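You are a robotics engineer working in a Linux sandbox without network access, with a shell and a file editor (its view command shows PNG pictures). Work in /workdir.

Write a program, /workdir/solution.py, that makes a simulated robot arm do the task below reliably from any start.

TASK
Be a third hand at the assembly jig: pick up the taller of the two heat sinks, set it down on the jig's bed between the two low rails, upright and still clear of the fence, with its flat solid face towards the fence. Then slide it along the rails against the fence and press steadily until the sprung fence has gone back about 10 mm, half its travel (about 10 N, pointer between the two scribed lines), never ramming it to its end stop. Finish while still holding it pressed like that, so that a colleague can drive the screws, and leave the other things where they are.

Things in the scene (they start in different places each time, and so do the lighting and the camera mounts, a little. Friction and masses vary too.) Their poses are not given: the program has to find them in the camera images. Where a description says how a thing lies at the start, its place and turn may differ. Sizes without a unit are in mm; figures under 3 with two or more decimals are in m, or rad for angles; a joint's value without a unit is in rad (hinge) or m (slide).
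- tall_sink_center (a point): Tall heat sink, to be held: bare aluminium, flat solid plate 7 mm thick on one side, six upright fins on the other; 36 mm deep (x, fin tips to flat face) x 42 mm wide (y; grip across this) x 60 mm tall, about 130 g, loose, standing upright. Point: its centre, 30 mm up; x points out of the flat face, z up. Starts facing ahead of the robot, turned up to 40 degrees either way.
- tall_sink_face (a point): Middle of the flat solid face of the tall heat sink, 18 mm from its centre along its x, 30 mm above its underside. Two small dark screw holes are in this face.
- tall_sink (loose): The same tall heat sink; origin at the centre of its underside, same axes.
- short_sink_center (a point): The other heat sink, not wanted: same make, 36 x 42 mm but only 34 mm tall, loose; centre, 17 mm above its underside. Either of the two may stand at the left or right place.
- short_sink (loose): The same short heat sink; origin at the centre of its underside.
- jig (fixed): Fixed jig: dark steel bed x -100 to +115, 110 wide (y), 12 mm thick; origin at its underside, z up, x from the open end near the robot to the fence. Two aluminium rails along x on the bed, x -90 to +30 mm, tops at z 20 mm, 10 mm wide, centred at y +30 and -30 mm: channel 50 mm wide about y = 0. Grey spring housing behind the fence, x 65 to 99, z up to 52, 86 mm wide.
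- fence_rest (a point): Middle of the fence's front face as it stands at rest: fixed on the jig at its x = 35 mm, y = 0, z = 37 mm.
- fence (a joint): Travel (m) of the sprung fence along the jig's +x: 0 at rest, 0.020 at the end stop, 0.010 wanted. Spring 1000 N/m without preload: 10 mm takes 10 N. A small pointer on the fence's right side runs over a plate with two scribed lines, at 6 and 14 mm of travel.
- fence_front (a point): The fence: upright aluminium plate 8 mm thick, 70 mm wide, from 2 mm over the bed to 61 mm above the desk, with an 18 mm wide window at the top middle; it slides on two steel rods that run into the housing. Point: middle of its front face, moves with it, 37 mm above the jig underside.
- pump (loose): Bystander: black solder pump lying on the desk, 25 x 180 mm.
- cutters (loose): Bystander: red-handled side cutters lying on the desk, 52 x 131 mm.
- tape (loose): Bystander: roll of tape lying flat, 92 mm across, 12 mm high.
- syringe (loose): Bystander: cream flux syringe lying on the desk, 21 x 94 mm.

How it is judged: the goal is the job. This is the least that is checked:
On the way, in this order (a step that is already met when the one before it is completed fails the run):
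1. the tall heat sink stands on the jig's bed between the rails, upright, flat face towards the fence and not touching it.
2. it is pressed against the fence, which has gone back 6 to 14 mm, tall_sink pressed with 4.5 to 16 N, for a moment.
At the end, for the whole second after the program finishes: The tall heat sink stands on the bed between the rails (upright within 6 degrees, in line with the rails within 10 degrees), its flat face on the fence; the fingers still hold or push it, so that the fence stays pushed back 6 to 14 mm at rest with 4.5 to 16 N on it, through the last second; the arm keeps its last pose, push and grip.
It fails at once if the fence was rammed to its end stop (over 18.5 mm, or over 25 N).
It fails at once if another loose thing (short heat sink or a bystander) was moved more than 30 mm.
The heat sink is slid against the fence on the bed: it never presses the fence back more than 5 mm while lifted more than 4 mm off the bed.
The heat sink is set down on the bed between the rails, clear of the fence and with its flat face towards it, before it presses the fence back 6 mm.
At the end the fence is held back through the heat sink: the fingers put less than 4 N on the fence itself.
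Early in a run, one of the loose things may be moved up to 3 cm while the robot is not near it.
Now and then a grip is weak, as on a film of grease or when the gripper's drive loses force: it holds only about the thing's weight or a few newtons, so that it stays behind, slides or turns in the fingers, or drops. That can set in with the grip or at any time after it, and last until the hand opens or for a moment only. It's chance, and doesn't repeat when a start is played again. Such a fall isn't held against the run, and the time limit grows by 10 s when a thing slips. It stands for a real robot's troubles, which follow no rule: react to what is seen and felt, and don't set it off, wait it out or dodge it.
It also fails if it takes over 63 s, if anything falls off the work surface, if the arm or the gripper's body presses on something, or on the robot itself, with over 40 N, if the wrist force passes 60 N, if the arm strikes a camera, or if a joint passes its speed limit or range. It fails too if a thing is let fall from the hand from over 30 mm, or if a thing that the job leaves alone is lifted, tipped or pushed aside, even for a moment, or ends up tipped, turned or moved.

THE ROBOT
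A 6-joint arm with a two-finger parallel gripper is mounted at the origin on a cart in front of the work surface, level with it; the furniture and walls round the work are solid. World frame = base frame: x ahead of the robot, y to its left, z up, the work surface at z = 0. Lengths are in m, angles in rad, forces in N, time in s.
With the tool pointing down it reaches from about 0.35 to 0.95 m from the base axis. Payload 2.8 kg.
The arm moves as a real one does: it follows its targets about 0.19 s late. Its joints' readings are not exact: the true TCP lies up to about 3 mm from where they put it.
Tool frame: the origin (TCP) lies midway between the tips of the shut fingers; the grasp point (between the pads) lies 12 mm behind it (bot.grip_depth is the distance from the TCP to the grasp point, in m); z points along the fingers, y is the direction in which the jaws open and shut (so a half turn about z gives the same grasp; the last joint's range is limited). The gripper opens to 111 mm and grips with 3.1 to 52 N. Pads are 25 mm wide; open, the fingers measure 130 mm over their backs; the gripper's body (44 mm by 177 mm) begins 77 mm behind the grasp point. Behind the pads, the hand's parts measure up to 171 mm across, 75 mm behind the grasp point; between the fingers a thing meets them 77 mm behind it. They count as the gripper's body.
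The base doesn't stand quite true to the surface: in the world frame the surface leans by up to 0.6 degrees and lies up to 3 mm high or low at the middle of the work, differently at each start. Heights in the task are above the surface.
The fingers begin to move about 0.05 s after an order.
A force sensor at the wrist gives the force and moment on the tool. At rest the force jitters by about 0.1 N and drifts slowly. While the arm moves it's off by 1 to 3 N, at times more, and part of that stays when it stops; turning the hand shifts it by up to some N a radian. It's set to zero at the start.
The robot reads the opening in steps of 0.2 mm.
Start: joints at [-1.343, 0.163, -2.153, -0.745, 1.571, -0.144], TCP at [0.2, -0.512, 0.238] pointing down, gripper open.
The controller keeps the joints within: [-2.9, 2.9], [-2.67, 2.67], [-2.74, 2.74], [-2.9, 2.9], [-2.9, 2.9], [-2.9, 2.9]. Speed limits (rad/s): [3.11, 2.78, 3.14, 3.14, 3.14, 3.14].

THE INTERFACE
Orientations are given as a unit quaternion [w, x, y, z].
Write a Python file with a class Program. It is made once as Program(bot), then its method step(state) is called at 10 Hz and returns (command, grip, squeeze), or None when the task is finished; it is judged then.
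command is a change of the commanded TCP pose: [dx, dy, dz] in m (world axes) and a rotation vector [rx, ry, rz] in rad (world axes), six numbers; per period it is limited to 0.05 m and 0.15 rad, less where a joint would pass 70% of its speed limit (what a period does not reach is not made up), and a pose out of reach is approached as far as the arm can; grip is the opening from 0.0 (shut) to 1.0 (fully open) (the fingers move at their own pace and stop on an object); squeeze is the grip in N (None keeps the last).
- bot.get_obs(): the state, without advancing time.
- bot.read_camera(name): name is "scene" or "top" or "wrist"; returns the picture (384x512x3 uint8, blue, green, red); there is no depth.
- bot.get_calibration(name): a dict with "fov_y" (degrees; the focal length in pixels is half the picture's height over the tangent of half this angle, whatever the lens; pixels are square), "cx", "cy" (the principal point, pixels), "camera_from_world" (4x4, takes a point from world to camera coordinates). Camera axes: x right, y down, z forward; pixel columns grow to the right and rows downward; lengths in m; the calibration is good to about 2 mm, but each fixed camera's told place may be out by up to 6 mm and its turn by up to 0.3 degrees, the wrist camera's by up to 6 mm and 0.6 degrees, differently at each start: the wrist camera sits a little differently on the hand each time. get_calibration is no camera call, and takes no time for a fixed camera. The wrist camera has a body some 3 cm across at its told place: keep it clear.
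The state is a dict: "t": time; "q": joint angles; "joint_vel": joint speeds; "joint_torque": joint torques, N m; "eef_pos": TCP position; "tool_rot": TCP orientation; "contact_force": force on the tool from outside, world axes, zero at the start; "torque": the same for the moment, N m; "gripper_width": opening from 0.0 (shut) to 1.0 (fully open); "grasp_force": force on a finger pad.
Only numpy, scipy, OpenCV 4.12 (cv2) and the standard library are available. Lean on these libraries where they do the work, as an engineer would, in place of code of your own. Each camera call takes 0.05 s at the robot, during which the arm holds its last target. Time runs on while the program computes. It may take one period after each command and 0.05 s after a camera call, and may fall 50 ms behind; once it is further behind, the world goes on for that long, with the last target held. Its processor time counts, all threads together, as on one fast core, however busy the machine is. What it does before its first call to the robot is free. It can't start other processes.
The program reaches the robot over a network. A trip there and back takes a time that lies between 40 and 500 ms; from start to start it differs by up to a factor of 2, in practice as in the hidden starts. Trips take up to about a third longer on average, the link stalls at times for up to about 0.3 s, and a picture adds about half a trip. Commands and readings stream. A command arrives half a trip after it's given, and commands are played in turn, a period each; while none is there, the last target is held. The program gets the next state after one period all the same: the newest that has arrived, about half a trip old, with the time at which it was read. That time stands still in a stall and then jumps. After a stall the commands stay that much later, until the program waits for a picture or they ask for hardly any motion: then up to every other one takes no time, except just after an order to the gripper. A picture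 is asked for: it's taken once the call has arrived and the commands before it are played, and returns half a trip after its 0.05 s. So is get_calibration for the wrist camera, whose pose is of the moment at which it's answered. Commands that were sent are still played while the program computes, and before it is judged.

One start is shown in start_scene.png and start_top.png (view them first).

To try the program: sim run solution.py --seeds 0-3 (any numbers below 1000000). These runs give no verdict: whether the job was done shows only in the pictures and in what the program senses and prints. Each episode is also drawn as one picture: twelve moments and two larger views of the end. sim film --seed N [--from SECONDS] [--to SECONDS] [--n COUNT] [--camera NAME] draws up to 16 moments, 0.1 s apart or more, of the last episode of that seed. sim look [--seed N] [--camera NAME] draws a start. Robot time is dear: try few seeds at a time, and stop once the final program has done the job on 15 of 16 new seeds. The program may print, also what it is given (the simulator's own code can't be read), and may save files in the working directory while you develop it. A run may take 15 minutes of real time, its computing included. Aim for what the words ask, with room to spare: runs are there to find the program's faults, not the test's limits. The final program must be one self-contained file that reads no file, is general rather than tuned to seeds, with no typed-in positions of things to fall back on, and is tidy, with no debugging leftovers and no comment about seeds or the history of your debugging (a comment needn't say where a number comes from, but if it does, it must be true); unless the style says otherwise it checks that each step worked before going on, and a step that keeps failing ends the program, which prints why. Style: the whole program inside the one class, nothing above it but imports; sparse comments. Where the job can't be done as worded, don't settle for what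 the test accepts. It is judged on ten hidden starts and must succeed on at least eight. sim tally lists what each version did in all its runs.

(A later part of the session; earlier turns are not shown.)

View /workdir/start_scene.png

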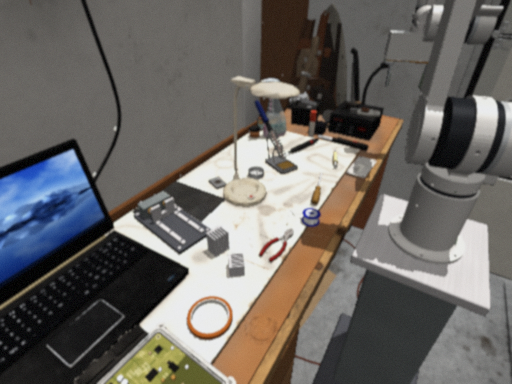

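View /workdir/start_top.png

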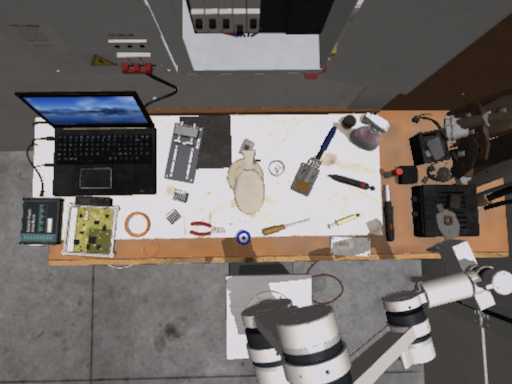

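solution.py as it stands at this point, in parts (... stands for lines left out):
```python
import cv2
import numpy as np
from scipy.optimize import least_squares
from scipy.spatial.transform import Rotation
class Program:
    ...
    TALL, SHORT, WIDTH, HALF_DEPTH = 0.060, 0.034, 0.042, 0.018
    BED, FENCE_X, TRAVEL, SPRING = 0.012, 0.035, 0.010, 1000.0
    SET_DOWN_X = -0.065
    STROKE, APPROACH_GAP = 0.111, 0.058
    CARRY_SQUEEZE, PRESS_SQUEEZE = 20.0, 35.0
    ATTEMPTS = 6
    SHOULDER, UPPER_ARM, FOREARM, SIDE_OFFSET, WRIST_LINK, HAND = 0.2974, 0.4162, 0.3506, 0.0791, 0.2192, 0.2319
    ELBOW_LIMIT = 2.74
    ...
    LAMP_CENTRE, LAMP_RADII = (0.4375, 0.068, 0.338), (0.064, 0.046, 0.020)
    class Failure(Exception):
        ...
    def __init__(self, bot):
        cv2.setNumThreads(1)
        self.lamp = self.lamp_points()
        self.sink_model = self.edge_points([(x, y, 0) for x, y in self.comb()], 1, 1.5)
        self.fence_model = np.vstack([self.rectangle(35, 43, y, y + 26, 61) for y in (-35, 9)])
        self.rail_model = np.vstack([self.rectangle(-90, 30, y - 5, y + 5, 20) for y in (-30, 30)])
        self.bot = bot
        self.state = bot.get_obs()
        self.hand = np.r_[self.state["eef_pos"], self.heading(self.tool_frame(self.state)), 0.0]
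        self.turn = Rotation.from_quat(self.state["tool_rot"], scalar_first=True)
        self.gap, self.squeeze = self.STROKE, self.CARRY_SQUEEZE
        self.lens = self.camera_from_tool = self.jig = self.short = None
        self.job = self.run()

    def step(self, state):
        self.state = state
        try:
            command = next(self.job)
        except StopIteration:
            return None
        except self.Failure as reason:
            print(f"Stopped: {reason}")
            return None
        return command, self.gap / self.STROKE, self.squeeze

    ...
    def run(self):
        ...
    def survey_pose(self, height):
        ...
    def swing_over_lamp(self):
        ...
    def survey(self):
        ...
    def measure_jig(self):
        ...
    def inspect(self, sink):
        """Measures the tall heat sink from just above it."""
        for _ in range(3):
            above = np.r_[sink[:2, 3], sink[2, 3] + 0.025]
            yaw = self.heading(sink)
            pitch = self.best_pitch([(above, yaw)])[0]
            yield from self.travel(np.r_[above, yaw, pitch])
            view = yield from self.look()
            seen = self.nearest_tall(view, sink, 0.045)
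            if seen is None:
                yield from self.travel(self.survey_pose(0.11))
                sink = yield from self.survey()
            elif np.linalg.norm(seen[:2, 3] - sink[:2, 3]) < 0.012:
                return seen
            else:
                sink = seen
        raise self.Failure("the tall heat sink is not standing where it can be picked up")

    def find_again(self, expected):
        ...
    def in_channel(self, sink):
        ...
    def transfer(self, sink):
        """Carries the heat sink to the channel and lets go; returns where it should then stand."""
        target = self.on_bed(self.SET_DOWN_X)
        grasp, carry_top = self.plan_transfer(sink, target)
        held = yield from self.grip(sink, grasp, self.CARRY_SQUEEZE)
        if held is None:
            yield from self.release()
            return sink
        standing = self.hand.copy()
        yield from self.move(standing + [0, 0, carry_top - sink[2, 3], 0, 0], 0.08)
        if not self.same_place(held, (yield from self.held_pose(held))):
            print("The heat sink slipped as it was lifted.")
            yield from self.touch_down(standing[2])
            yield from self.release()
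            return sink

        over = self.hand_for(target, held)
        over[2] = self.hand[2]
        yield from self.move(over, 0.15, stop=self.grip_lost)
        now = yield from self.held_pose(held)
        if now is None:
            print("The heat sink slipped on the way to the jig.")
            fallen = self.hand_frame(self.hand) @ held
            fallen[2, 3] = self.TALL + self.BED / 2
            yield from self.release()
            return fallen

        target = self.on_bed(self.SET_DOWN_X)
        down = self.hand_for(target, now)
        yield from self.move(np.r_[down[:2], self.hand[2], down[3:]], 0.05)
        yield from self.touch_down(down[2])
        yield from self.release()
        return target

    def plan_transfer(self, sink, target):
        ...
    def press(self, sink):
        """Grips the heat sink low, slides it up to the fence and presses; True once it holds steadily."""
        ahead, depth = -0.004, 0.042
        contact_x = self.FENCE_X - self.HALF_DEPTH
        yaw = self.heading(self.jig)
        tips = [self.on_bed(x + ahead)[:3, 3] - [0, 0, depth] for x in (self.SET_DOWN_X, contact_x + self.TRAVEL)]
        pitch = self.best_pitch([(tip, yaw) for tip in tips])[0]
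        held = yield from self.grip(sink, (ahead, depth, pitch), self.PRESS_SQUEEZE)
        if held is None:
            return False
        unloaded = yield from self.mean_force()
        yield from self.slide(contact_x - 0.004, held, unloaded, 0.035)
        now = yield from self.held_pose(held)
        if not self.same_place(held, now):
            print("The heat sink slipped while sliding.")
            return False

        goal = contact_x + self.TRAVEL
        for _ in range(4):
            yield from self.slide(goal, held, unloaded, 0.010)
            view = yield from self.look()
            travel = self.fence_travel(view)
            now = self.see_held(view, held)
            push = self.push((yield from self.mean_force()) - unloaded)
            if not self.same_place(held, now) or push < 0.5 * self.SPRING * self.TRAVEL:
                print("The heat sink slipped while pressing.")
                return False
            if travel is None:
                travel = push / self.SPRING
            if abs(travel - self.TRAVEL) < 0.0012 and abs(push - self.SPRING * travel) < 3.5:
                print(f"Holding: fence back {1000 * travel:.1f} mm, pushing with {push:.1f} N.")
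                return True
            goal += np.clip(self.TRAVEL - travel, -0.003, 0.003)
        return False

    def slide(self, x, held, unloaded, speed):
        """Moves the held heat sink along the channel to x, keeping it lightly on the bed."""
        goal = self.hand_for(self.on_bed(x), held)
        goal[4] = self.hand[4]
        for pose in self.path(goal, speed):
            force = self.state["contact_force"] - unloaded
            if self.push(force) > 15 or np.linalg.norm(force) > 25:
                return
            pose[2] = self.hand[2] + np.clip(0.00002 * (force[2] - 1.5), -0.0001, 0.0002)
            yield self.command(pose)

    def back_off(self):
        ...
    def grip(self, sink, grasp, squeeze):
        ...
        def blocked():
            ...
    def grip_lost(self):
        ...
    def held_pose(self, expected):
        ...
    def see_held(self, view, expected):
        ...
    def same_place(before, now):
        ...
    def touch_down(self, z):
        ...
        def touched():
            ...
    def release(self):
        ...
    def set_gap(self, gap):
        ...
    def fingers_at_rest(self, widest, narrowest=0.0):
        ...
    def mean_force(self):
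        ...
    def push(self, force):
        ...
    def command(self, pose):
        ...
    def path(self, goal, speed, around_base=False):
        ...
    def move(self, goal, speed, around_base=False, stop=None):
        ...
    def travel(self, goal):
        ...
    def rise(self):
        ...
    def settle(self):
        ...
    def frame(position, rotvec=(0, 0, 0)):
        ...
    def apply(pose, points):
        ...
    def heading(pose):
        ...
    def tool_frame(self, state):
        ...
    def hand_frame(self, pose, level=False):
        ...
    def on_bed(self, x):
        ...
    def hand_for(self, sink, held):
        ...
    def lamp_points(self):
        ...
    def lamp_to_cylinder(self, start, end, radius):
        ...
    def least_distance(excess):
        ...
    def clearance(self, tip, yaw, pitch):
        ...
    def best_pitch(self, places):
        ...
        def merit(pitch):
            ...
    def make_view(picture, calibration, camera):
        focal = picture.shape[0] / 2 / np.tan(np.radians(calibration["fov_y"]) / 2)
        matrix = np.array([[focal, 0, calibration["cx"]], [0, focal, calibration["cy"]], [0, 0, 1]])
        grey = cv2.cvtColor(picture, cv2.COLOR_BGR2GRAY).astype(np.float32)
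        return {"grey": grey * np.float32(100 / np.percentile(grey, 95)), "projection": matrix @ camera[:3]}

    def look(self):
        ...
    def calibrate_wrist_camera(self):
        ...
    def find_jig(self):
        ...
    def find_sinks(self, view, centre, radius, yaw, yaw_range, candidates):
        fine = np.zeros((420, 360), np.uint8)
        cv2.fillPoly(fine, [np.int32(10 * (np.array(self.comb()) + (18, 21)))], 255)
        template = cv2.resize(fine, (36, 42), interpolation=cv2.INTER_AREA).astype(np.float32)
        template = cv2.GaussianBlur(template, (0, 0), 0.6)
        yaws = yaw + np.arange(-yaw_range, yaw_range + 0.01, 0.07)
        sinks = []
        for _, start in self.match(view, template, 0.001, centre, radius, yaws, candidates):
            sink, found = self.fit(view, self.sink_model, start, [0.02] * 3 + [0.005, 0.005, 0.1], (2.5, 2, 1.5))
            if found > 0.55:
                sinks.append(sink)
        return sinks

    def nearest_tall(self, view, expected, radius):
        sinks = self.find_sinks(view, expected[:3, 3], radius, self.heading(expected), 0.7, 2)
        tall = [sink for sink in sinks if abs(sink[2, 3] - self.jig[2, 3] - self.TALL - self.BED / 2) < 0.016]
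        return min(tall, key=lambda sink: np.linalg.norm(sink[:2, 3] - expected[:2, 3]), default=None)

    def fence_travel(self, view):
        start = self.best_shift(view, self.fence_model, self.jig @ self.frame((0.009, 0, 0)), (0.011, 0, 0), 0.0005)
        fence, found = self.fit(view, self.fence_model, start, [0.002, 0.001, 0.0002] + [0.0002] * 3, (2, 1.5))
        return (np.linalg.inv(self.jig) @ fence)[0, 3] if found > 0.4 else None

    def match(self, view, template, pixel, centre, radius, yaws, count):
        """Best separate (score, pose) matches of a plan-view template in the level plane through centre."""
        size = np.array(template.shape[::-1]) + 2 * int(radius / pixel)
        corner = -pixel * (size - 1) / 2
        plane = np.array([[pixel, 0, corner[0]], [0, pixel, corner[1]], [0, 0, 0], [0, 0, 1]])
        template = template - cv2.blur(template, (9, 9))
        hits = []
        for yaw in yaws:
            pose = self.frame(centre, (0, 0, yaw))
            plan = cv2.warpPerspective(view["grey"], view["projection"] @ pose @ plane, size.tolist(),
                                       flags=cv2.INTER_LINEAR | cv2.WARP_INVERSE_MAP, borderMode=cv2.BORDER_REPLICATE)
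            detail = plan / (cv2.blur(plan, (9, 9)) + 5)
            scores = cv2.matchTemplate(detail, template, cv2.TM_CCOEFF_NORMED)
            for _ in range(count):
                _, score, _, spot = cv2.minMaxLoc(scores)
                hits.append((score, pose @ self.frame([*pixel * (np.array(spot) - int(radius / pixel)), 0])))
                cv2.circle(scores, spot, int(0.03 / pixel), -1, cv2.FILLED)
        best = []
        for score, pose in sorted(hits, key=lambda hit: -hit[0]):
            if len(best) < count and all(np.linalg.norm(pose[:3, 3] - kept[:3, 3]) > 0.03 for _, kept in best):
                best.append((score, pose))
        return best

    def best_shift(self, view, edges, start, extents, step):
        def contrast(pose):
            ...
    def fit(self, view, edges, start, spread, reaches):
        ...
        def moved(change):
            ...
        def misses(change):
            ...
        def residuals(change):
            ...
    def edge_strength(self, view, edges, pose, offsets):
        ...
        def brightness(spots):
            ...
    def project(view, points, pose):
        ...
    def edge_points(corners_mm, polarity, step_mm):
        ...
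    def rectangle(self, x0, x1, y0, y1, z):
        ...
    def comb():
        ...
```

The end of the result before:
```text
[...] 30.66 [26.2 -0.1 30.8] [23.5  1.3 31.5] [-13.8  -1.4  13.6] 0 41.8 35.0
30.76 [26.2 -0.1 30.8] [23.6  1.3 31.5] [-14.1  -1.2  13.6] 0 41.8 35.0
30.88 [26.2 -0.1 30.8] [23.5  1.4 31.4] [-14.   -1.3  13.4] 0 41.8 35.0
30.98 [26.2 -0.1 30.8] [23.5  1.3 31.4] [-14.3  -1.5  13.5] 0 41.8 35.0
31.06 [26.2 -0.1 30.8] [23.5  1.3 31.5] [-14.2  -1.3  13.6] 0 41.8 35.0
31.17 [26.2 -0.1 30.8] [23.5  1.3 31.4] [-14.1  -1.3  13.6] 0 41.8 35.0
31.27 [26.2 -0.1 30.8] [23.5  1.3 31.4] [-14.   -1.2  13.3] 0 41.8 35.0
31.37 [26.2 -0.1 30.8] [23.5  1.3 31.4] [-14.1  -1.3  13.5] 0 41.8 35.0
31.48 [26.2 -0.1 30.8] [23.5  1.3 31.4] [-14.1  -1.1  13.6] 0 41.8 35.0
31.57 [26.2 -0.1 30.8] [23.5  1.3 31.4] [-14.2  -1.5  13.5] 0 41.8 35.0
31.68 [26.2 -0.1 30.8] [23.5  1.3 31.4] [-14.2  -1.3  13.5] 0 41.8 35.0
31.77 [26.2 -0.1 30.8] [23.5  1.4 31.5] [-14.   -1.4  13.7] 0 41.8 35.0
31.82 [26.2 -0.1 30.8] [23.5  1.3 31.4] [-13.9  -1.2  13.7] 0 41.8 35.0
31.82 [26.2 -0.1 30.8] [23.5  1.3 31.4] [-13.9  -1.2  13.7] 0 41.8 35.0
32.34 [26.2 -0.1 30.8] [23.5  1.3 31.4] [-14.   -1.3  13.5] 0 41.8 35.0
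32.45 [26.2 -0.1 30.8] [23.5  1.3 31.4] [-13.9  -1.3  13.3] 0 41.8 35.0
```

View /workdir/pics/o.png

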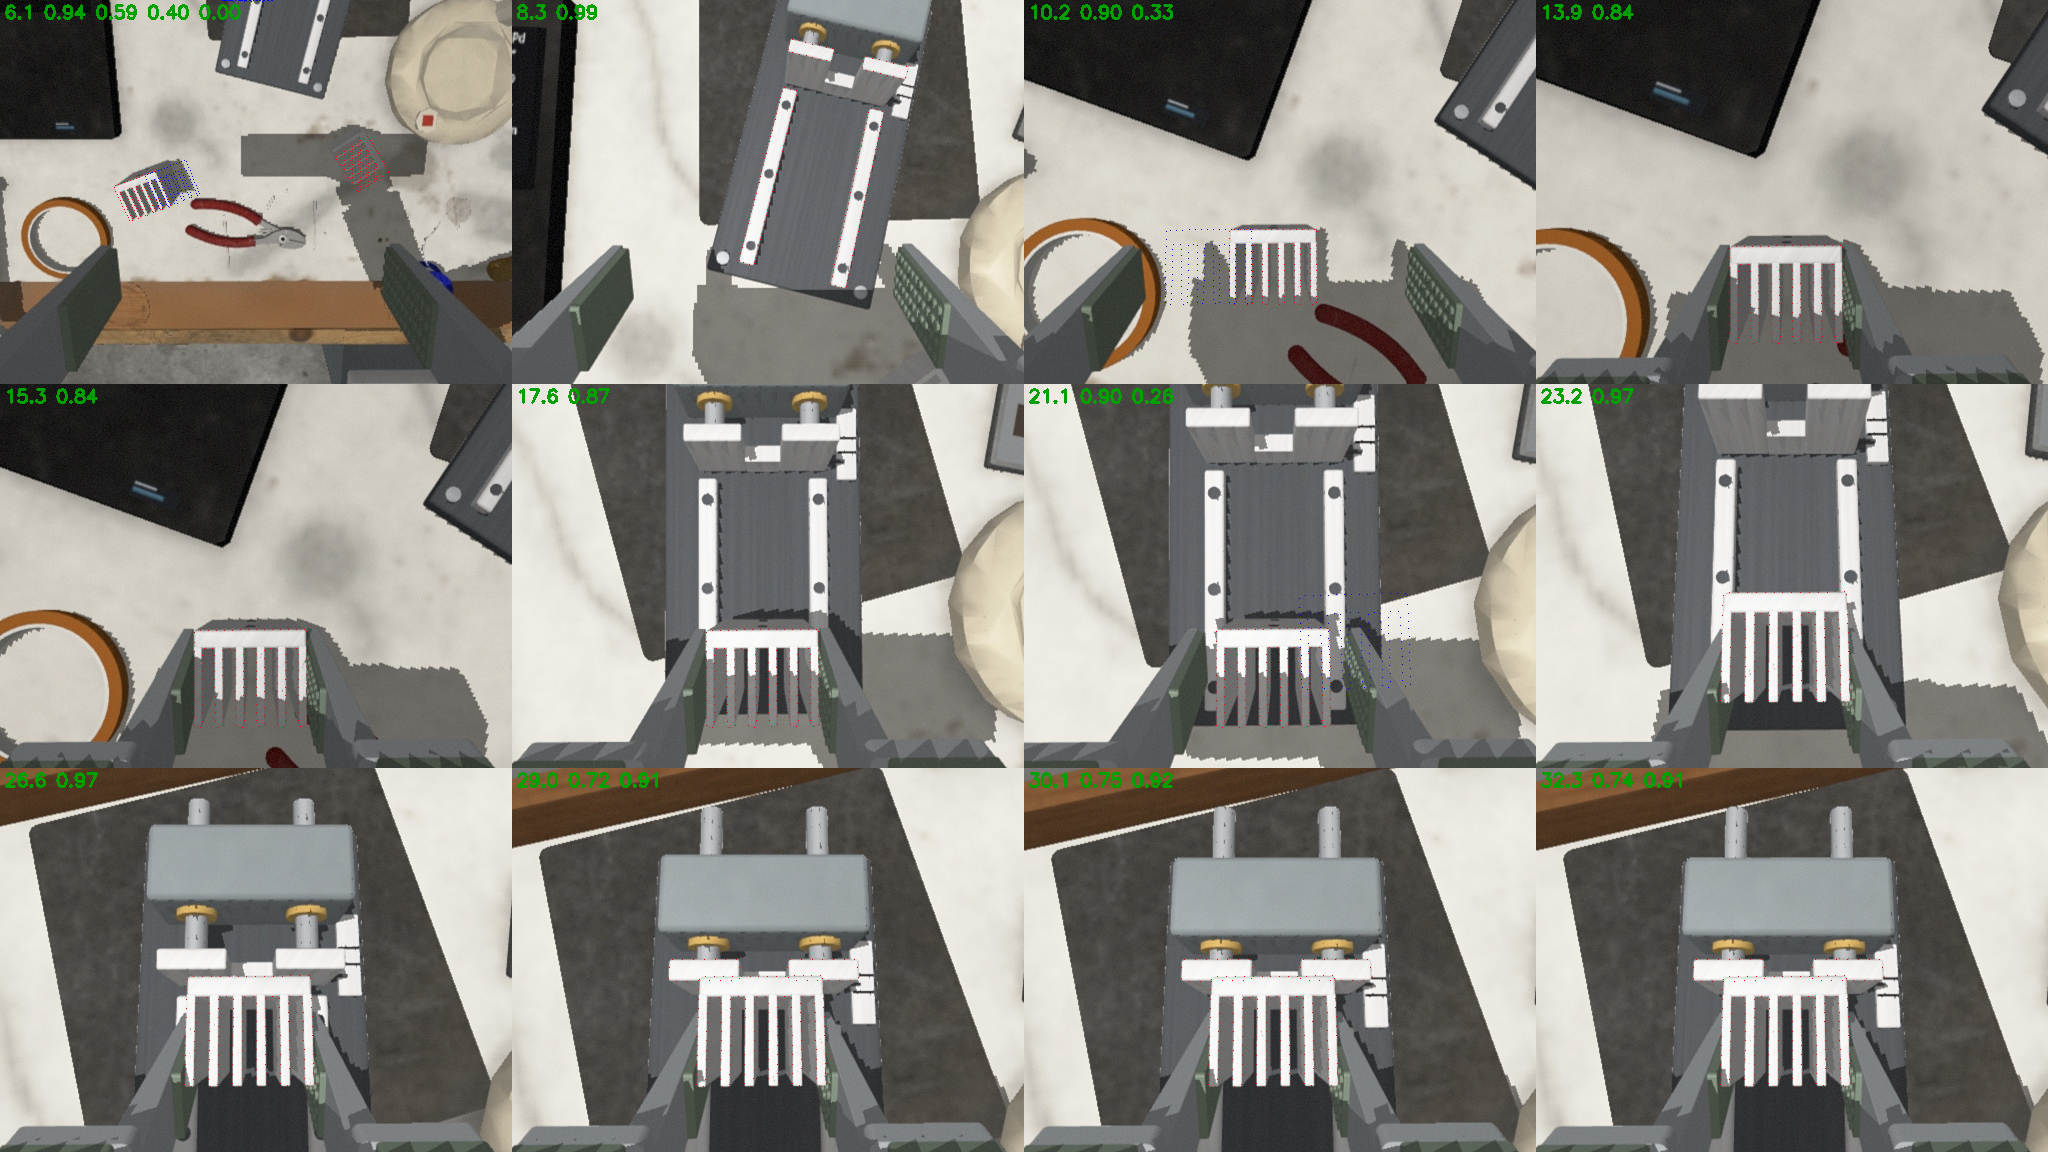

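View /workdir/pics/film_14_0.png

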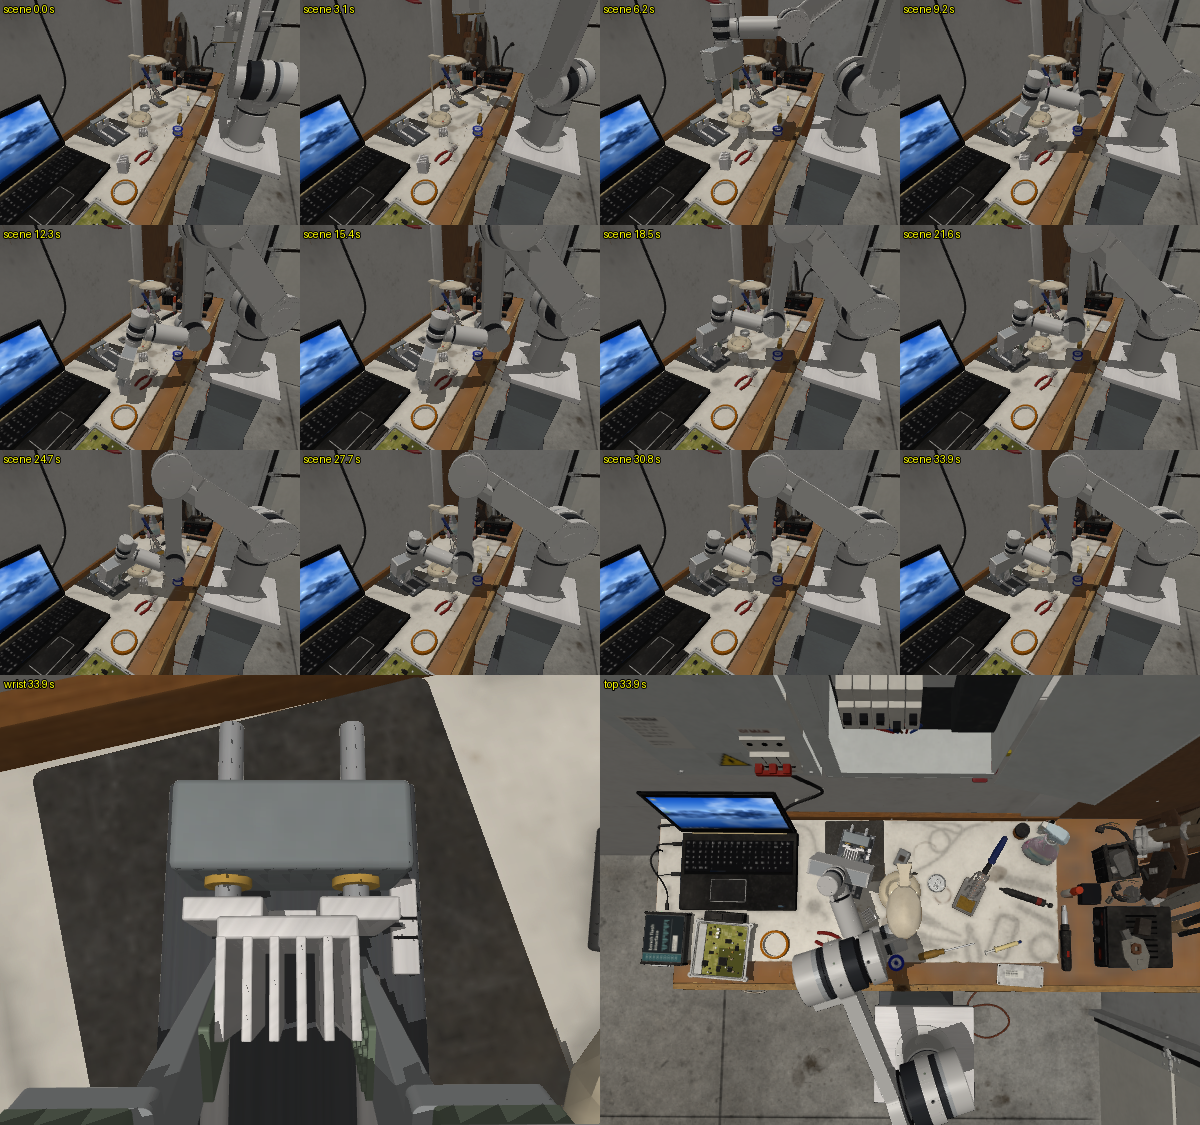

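```bash
cd /workdir; python3 - <<'E'
s=open('solution.py').read()
def rep(a,b,n=1):
    global s
    assert s.count(a)>=1,a
    s=s.replace(a,b)
rep("self.lens = self.camera_from_tool = self.jig = self.short = None","self.lens = self.camera_from_tool = self.jig = self.short = None\n        self.unloaded = np.zeros(3)")
rep("""        unloaded = yield from self.mean_force()
        yield from self.slide(contact_x - 0.004, held, unloaded, 0.035)""","""        yield from self.slide(contact_x - 0.004, held, 0.035)""")
rep("self.slide(goal, held, unloaded, 0.010)","self.slide(goal, held, 0.010)")
rep("(yield from self.mean_force()) - unloaded)","(yield from self.mean_force()) - self.unloaded)")
rep("def slide(self, x, held, unloaded, speed)","def slide(self, x, held, speed)")
rep("""self.state["contact_force"] - unloaded""","""self.state["contact_force"] - self.unloaded""")
rep("0.00002 * (force[2] - 1.5), -0.0001, 0.0002","0.00002 * (force[2] - 4), -0.00015, 0.00015")
rep("if abs(travel - self.TRAVEL) < 0.0012 and abs(push - self.SPRING * travel) < 3.5:","if abs(travel - self.TRAVEL) < 0.0012:")
rep("""            return None
        self.gap, self.squeeze = 0.0, squeeze""","""            return None
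        self.unloaded = yield from self.mean_force()
        self.gap, self.squeeze = 0.0, squeeze""")
rep("""grey * np.float32(100 / np.percentile(grey, 95))""","""70 * grey / (cv2.blur(grey, (25, 25)) + 15)""")
rep("> 0.03 for _, kept","> 0.04 for _, kept");rep("int(0.03 / pixel)","int(0.04 / pixel)")
rep("[0.02] * 3 + [0.005, 0.005, 0.1]","[0.02] * 3 + [0.015, 0.015, 0.1]")
rep("""            elif np.linalg.norm(seen[:2, 3] - sink[:2, 3]) < 0.012:
                return seen""","""            elif np.linalg.norm(seen[:2, 3] - sink[:2, 3]) < 0.012:
                self.follow_short(view)
                return seen""")
rep("""    def fence_travel(""","""    def follow_short(self, view):
        if self.short is not None:
            sinks = self.find_sinks(view, self.short[:3, 3], 0.035, self.heading(self.short), 0.35, 1)
            if sinks and abs(sinks[0][2, 3] - self.short[2, 3]) < 0.01:
                self.short = sinks[0]

    def fence_travel(""")
rep("""        yield from self.move(over, 0.15, stop=self.grip_lost)
""","""        yield from self.move(over, 0.15, stop=self.grip_lost)
        fallen = self.tool_frame(self.state) @ held
""")
rep("""            fallen = self.hand_frame(self.hand) @ held
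""","")
open('solution.py','w').write(s)
E
python3 t3.py | grep -v '^[0-9]' | grep -A3 'match.*\ .*\ .*\ ' | tail -42; python3 mkdev.py; sim run dev.py --seeds 2-7 | sed 's/array//g'
```

```text
   match [0.92 0.68 0.48 0.42 0.41]
   fit [410.57 381.27  61.67] [ 0.43  0.28 20.24] 0.95
   fit [447.7  180.87  36.95] [ -0.18   0.21 -56.04] 0.81
   fit [500.91 133.02  39.65] [ 0.07  0.12 22.92] 0.26
--
   match [0.89 0.76 0.48 0.46 0.44]
   fit [408.4  381.51  61.86] [ 1.17  0.34 20.19] 0.91
   fit [445.67 180.76  38.14] [  0.02   0.5  -56.77] 0.85
   fit [419.85 438.72  64.36] [  0.07   0.02 -45.97] 0.28
--
   match [0.83 0.61 0.45 0.45 0.45]
   fit [445.81 180.96  38.07] [ -0.04   0.31 -56.62] 0.70
   fit [408.6  381.55  64.15] [ 0.72  0.61 20.15] 0.82
   fit [294.03 232.51  47.  ] [ 0.    0.   -1.15] 0.00
--
   match [0.9  0.88 0.49 0.46 0.44]
   fit [452.43 263.29  57.56] [ -0.31  -0.01 -28.63] 0.90
   fit [363.17 150.47  35.32] [ -0.33   0.2  -12.54] 0.86
   fit [605.29 340.15  45.25] [-0.   -0.   -1.16] 0.03
--
   match [0.87 0.51 0.48 0.47 0.45]
   fit [450.88 263.33  59.32] [  0.05   0.17 -28.82] 0.84
   fit [420.64 451.09  50.18] [  0.06   0.04 -47.86] 0.26
   fit [282.87 419.32  47.  ] [0.   0.   2.86] 0.00
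--
   match [0.83 0.49 0.46 0.46 0.45]
   fit [455.02 271.04  61.  ] [  0.53  -0.32 -28.65] 0.79
   fit [615.28 342.11  47.  ] [ 0.    0.   -1.15] 0.00
   fit [568.82 341.13  42.  ] [ 0.01 -0.01 12.31] 0.12
seed 2: ran (28.58 s, 0.79 s of it while the program computed)
  peaks (forces smoothed over 0.04 s; joint_speed as a share of its limit): {'wrist_N': 1.1, 'joint_speed': 0.51}
  printed:
    /workdir/d/r_1799218002666.pkl
    8.6 inspect (([413.3, 404.4,  56.1]), '-51')
    Stopped: the tall heat sink is not standing where it can be picked up
    min room 67
seed 3: ran (46.54 s, 0.68 s of it while the program computed)
  peaks (forces smoothed over 0.04 s; joint_speed as a share of its limit): {'wrist_N': 27.46, 'joint_speed': 0.47}
  printed:
    /workdir/d/r_1799218002843.pkl
    11.6 inspect (([459.9, 337.1,  54.2]), '-20')
    13.4 transfer (([458.6, 337.7,  58.6]), '-20')
    13.4 grip (([458.6, 337.7,  58.6]), '-20') [0.005, 0.024, 0.3] 20.0
       held 17.4 (([  2.3,   0.1, -23.8]), 'exp', ([  2.3,  -0. , -24.4]), 'jig', ([-141.1,  104.9,   59.1]), '-21.5', '0.71') w 42.0 gf 20.0 [-0.4 -0.1  0.2]
       held 18.9 (([  2.3,   0.2, -23.7]), 'exp', ([  2.3,   0.1, -23.8]), 'jig', ([-141.4,  104.8,   87.5]), '-21.4', '0.68') w 42.0 gf 20.0 [ 0.   0.2 -2.2]
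       held 21.0 (([  2.4,   0.2, -23.8]), 'exp', ([  2.3,   0.1, -23.8]), 'jig', ([-65.4,  -0.3,  88.8]), '0.2', '0.85') w 42.0 gf 20.0 [-0.4  0.2 -2.5]
    21.2 touch_down 0.048
    24.4 press (([538.8, 234.5,  71.3]), '2')
    24.4 grip (([538.8, 234.5,  71.3]), '2') [-0.004, 0.042, 0.45] 35.0
       held 26.7 (([ 21.7,   0.1, -35.7]), 'exp', ([ 21.9,   0. , -36.1]), 'jig', ([-64.2,  -0.7,  72.5]), '0.2', '0.91') w 41.8 gf 35.0 [-0.1 -0.1  1.2]
       held 29.2 (([ 21.8,   0.1, -35.7]), 'exp', ([ 21.7,   0.1, -35.7]), 'jig', ([-46.2,   3. ,  72.7]), '0.5', '0.93') w 41.8 gf 35.0 [-5.3 -0.9 24.2]
       travel 0.0003144433345834141 0.8382352941176471
       held 31.0 (([ 21.7,   0.1, -35.7]), 'exp', ([ 21.7,   0.1, -35.7]), 'jig', ([-46.3,   3. ,  72.6]), '0.5', '0.94') w 41.8 gf 35.0 [-5.3 -0.9 24.2]
       travel 0.0003346807722788281 0.8382352941176471
       held 33.0 (([ 21.7,   0.1, -35.7]), 'exp', ([ 21.7,   0.1, -35.7]), 'jig', ([-46.2,   3. ,  72.7]), '0.5', '0.94') w 41.8 gf 35.0 [-5.2 -1.  24.2]
       travel 0.00030331869222677277 0.7794117647058824
       held 35.0 (([ 21.7,   0.1, -35.7]), 'exp', ([ 21.7,   0.1, -35.7]), 'jig', ([-46.2,   3. ,  72.6]), '0.5', '0.94') w 41.8 gf 35.0 [-5.2 -0.8 24.3]
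       travel 0.0003349562643738535 0.7794117647058824
       held 37.0 (([ 21.7,   0.1, -35.7]), 'exp', ([ 21.7,   0.1, -35.7]), 'jig', ([-46.2,   3. ,  72.7]), '0.5', '0.93') w 41.8 gf 35.0 [-5.2 -0.8 24.1]
    37.2 back_off
    38.3 press (([556.9, 238. ,  71.7]), '2')
    38.3 grip (([556.9, 238. ,  71.7]), '2') [-0.004, 0.042, 0.45] 35.0
       held 40.4 (([ 21.6,   0.1, -35.4]), 'exp', ([ 21.9,   0. , -36.1]), 'jig', ([-45.9,   2.3,  72.6]), '0.5', '0.96') w 41.8 gf 35.0 [-0.2 -0.1 -0.2]
       held 42.9 (([ 21.6,   0.1, -35.4]), 'exp', ([ 21.6,   0.1, -35.4]), 'jig', ([13.4, -0.4, 73.3]), '0.2', '0.93') w 41.8 gf 35.0 [-1.6  0.1  5.4]
       travel 0.009724051620936924 0.5
       held 44.9 (([ 21.9,   0.1, -35.7]), 'exp', ([ 21.6,   0.1, -35.4]), 'jig', ([26.4, -0.2, 73.8]), '0.2', '0.88') w 41.8 gf 35.0 [-12.3  -1.3   8.6]
    Holding: fence back 9.7 mm, pushing with 12.7 N.
    min room 18
seed 4: ran (37.23 s, 0.33 s of it while the program computed)
  peaks (forces smoothed over 0.04 s; joint_speed as a share of its limit): {'wrist_N': 21.01, 'joint_speed': 0.49}
  printed:
    /workdir/d/r_1799218002982.pkl
    9.2 inspect (([380.7, 258.6,  60.4]), '-34')
    11.4 transfer (([380.1, 259.1,  63.3]), '-35')
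    11.4 grip (([380.1, 259.1,  63.3]), '-35') [0.005, 0.024, 0.3] 20.0
       held 15.8 (([  2.2,  -0.1, -24.5]), 'exp', ([  2.3,   0. , -24.4]), 'jig', ([-194.2,  -20.6,   60.1]), '-22.2', '0.94') w 42.0 gf 20.0 [ 0.3 -0.3  2.2]
       held 17.5 (([  2.2,  -0.1, -24.5]), 'exp', ([  2.2,  -0.1, -24.5]), 'jig', ([-194.4,  -20.7,   87.9]), '-22.2', '0.94') w 42.0 gf 20.0 [ 0.2  0.6 -1.4]
       held 19.8 (([  2.3,  -0. , -24.7]), 'exp', ([  2.2,  -0.1, -24.5]), 'jig', ([-65.1,  -0.4,  89.5]), '0.0', '0.94') w 42.0 gf 20.0 [ 0.1  0.1 -1.7]
    19.9 touch_down 0.05
    23.3 press (([511.7, 251.2,  74.9]), '-12')
    23.3 grip (([511.7, 251.2,  74.9]), '-12') [-0.004, 0.042, 0.35] 35.0
       held 25.8 (([ 18. ,  -0.1, -38.1]), 'exp', ([ 18.2,   0. , -38.1]), 'jig', ([-64.2,  -0.2,  72.6]), '0.2', '0.96') w 41.8 gf 35.0 [0.5 0.3 0.9]
       held 29.2 (([ 18. ,  -0.1, -38.1]), 'exp', ([ 18. ,  -0.1, -38.1]), 'jig', ([11.2,  0. , 72.5]), '0.2', '0.98') w 41.8 gf 35.0 [-2.1  0.2 10. ]
       travel 0.00670858689936793 0.6764705882352942
       held 32.7 (([ 17.9,  -0.1, -38.1]), 'exp', ([ 18. ,  -0.1, -38.1]), 'jig', ([23.6,  0.1, 72.5]), '0.2', '0.94') w 41.8 gf 35.0 [-9.3  1.   7.8]
       travel 0.009189841752510142 0.7352941176470589
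       held 35.5 (([ 17.9,  -0.1, -38.1]), 'exp', ([ 18. ,  -0.1, -38.1]), 'jig', ([26.1,  0.3, 72.5]), '0.2', '0.95') w 41.8 gf 35.0 [-11.5   2.1   9.7]
    Holding: fence back 9.2 mm, pushing with 11.8 N.
    min room 32
seed 5: ran (56.97 s, 1.0 s of it while the program computed)
  peaks (forces smoothed over 0.04 s; joint_speed as a share of its limit): {'wrist_N': 15.09, 'joint_speed': 0.5}
  printed:
    /workdir/d/r_1799218003372.pkl
    9.2 inspect (([367.8, 227.3,  58.2]), '-38')
    11.3 transfer (([367.6, 227.8,  61.3]), '-38')
    11.3 grip (([367.6, 227.8,  61.3]), '-38') [0.002, 0.024, 0.05] 20.0
       held 15.5 (([ -1.3,  -7.7, -24.7]), 'exp', ([ -1.3,  -0. , -24.1]), 'jig', ([-163. ,  -85.4,   61. ]), '-31.1', '0.73') w 42.0 gf 20.0 [-0.1 -0.3  1.5]
       held 17.0 None w 42.0 gf 20.0 [ 0.3 -0.1 -0.7]
    The heat sink slipped as it was lifted.
    17.0 touch_down 0.037
    20.5 transfer (([368.2, 227.7,  62.3]), '-38')
    20.5 grip (([368.2, 227.7,  62.3]), '-38') [0.002, 0.024, 0.05] 20.0
       held 22.8 (([ -1.4,  -7.6, -24. ]), 'exp', ([ -1.3,   0. , -24.1]), 'jig', ([-161.7,  -85.3,   61.8]), '-31.8', '0.73') w 42.0 gf 20.0 [ 0.1  0.  -1.2]
       held 24.3 None w 42.0 gf 20.0 [ 0.1 -0.3 -1.2]
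    The heat sink slipped as it was lifted.
    24.3 touch_down 0.038
    27.9 transfer (([368.8, 227.5,  62.1]), '-38')
    27.9 grip (([368.8, 227.5,  62.1]), '-38') [0.002, 0.024, 0.05] 20.0
       held 29.9 (([ -0.9,  -7.7, -23.9]), 'exp', ([ -1.3,   0. , -24.1]), 'jig', ([-161. ,  -85.5,   61.2]), '-31.7', '0.72') w 42.0 gf 20.0 [-0.2 -0.4 -1. ]
       held 31.4 None w 42.0 gf 20.0 [-0.  -0.1 -1. ]
    The heat sink slipped as it was lifted.
    31.4 touch_down 0.038
    34.8 transfer (([369.8, 226.9,  62.3]), '-38')
    34.8 grip (([369.8, 226.9,  62.3]), '-38') [0.003, 0.024, 0.1] 20.0
       held 37.0 (([  2.2,  -7.6, -23.9]), 'exp', ([ -0.6,   0. , -24.2]), 'jig', ([-158.1,  -87.6,   61.5]), '-32.0', '0.56') w 42.0 gf 20.0 [-0.1 -0.1 -0.2]
       held 38.6 (([  2.2,  -7.6, -23.6]), 'exp', ([  2.2,  -7.6, -23.9]), 'jig', ([-158.7,  -87.7,   87.8]), '-31.8', '0.56') w 42.0 gf 20.0 [-0.  -0.1 -1.6]
       held 40.8 None w 42.0 gf 20.0 [ 0.1 -0.4 -1. ]
    The heat sink slipped on the way to the jig.
    41.8 rise
    43.2 inspect (([473.8, 308.4,  73.7]), '-7')
    44.4 press (([476.7, 309.5,  72. ]), '-7')
    44.4 grip (([476.7, 309.5,  72. ]), '-7') [-0.004, 0.042, 0.3] 35.0
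       held 49.2 None w 48.6 gf 32.3 [0.  0.3 1.8]
    49.2 back_off
    50.4 transfer (([478.6, 313.7,  75.3]), '-10')
    50.4 grip (([478.6, 313.7,  75.3]), '-10') [0.005, 0.024, 0.3] 20.0
       held 54.5 None w 45.3 gf 18.8 [-0.3 -0.3 -0.9]
    Stopped: the heat sink could not be placed and held against the fence
    min room 30
seed 6: ran (31.77 s, 0.63 s of it while the program computed)
  peaks (forces smoothed over 0.04 s; joint_speed as a share of its limit): {'wrist_N': 15.46, 'joint_speed': 0.47}
  printed:
    /workdir/d/r_1799218076259.pkl
    9.0 inspect (([427.1, 223.5,  61.1]), '-13')
    10.9 transfer (([427.8, 232. ,  61.8]), '-14')
    10.9 grip (([427.8, 232. ,  61.8]), '-14') [0.005, 0.024, 0.3] 20.0
       held 15.4 (([  3.2,   0. , -25.7]), 'exp', ([  2.3,   0. , -24.4]), 'jig', ([-160.6,  -62.3,   60.7]), '-9.8', '0.93') w 42.0 gf 20.0 [-0.6  0.1  0.5]
       held 17.0 (([  3.2,   0. , -25.7]), 'exp', ([  3.2,   0. , -25.7]), 'jig', ([-161.2,  -62.5,   88.5]), '-9.7', '0.95') w 42.0 gf 20.0 [-0.3 -0.2 -0.8]
       held 19.0 (([  3.2,   0. , -25.8]), 'exp', ([  3.2,   0. , -25.7]), 'jig', ([-65.1,  -0.5,  90.6]), '-0.0', '0.98') w 42.0 gf 20.0 [-0.4 -0.1 -1. ]
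    19.2 touch_down 0.048
    22.5 press (([529.1, 287. ,  74.6]), '-4')
    22.5 grip (([529.1, 287. ,  74.6]), '-4') [-0.004, 0.042, 0.3] 35.0
       held 24.9 (([ 16. ,  -0.1, -38.6]), 'exp', ([ 16.2,  -0. , -38.9]), 'jig', ([-64. ,  -0.2,  73.2]), '0.1', '0.97') w 41.8 gf 35.0 [-1.  -0.7  4.6]
       held 28.1 (([ 16. ,  -0.1, -38.6]), 'exp', ([ 16. ,  -0.1, -38.6]), 'jig', ([13. , -0.4, 73.2]), '0.2', '0.99') w 41.8 gf 35.0 [-1.3 -0.1  3.4]
       travel 0.009195195133083978 0.8823529411764706
       held 30.1 (([ 15.8,  -0.1, -38.6]), 'exp', ([ 16. ,  -0.1, -38.6]), 'jig', ([26. , -0.1, 73.2]), '0.1', '1.00') w 41.8 gf 35.0 [-12.1  -0.6   9.8]
    Holding: fence back 9.2 mm, pushing with 11.8 N.
    min room 44
seed 7: ran (33.49 s, 0.42 s of it while the program computed)
  peaks (forces smoothed over 0.04 s; joint_speed as a share of its limit): {'wrist_N': 26.92, 'joint_speed': 0.47}
  printed:
    /workdir/d/r_1799218101847.pkl
    8.6 inspect (([447.6, 336. ,  60.3]), '24')
    10.4 transfer (([446.9, 336.9,  62.8]), '23')
    10.4 grip (([446.9, 336.9,  62.8]), '23') [0.005, 0.024, 0.3] 20.0
       held 14.4 (([  2.9,   0. , -24.7]), 'exp', ([  2.3,  -0. , -24.4]), 'jig', ([-169.3,   80.9,   59.1]), '31.9', '0.92') w 42.0 gf 20.0 [-0.7 -0.3  2.9]
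       held 15.8 (([  2.9,   0. , -24.6]), 'exp', ([  2.9,   0. , -24.7]), 'jig', ([-169.6,   80.9,   88.3]), '31.9', '0.89') w 42.0 gf 20.0 [-0.4  0.2 -1.3]
       held 17.8 (([  3. ,   0. , -24.8]), 'exp', ([  2.9,   0. , -24.7]), 'jig', ([-65.3,  -0.2,  89.6]), '0.0', '0.90') w 42.0 gf 20.0 [-0.2  0.2 -1.3]
    18.0 touch_down 0.051
    21.4 press (([539.7, 241.3,  75.5]), '-9')
    21.4 grip (([539.7, 241.3,  75.5]), '-9') [-0.004, 0.042, 0.45] 35.0
       held 23.8 (([ 21.6,   0.1, -35.9]), 'exp', ([ 21.9,   0. , -36.1]), 'jig', ([-64.1,  -0.6,  72.2]), '0.1', '0.94') w 41.8 gf 35.0 [-0.2 -0.   0.4]
       held 25.8 (([ 21.7,   0.1, -35.8]), 'exp', ([ 21.6,   0.1, -35.9]), 'jig', ([-31.5,   1.7,  72.3]), '0.4', '0.95') w 41.8 gf 35.0 [-5.4  0.6 23.9]
       travel 0.009860939649634304 0.6911764705882353
       held 31.8 (([ 21.7,   0.1, -36. ]), 'exp', ([ 21.6,   0.1, -35.9]), 'jig', ([26.6,  0.1, 77.8]), '0.3', '0.93') w 41.8 gf 34.9 [-11.4   0.4  -2.6]
    Holding: fence back 9.9 mm, pushing with 11.5 N.
    min room 25
seed 2 drawn, picture: /workdir/pics/film_20_2.png
seed 3 drawn, picture: /workdir/pics/film_20_3.png
seed 4 drawn, picture: /workdir/pics/film_20_4.png
seed 5 drawn, picture: /workdir/pics/film_20_5.png
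seed 6 drawn, picture: /workdir/pics/film_20_6.png
seed 7 drawn, picture: /workdir/pics/film_20_7.png
6 run
grep: warning: stray \ before white space
grep: warning: stray \ before white space
grep: warning: stray \ before white space
```

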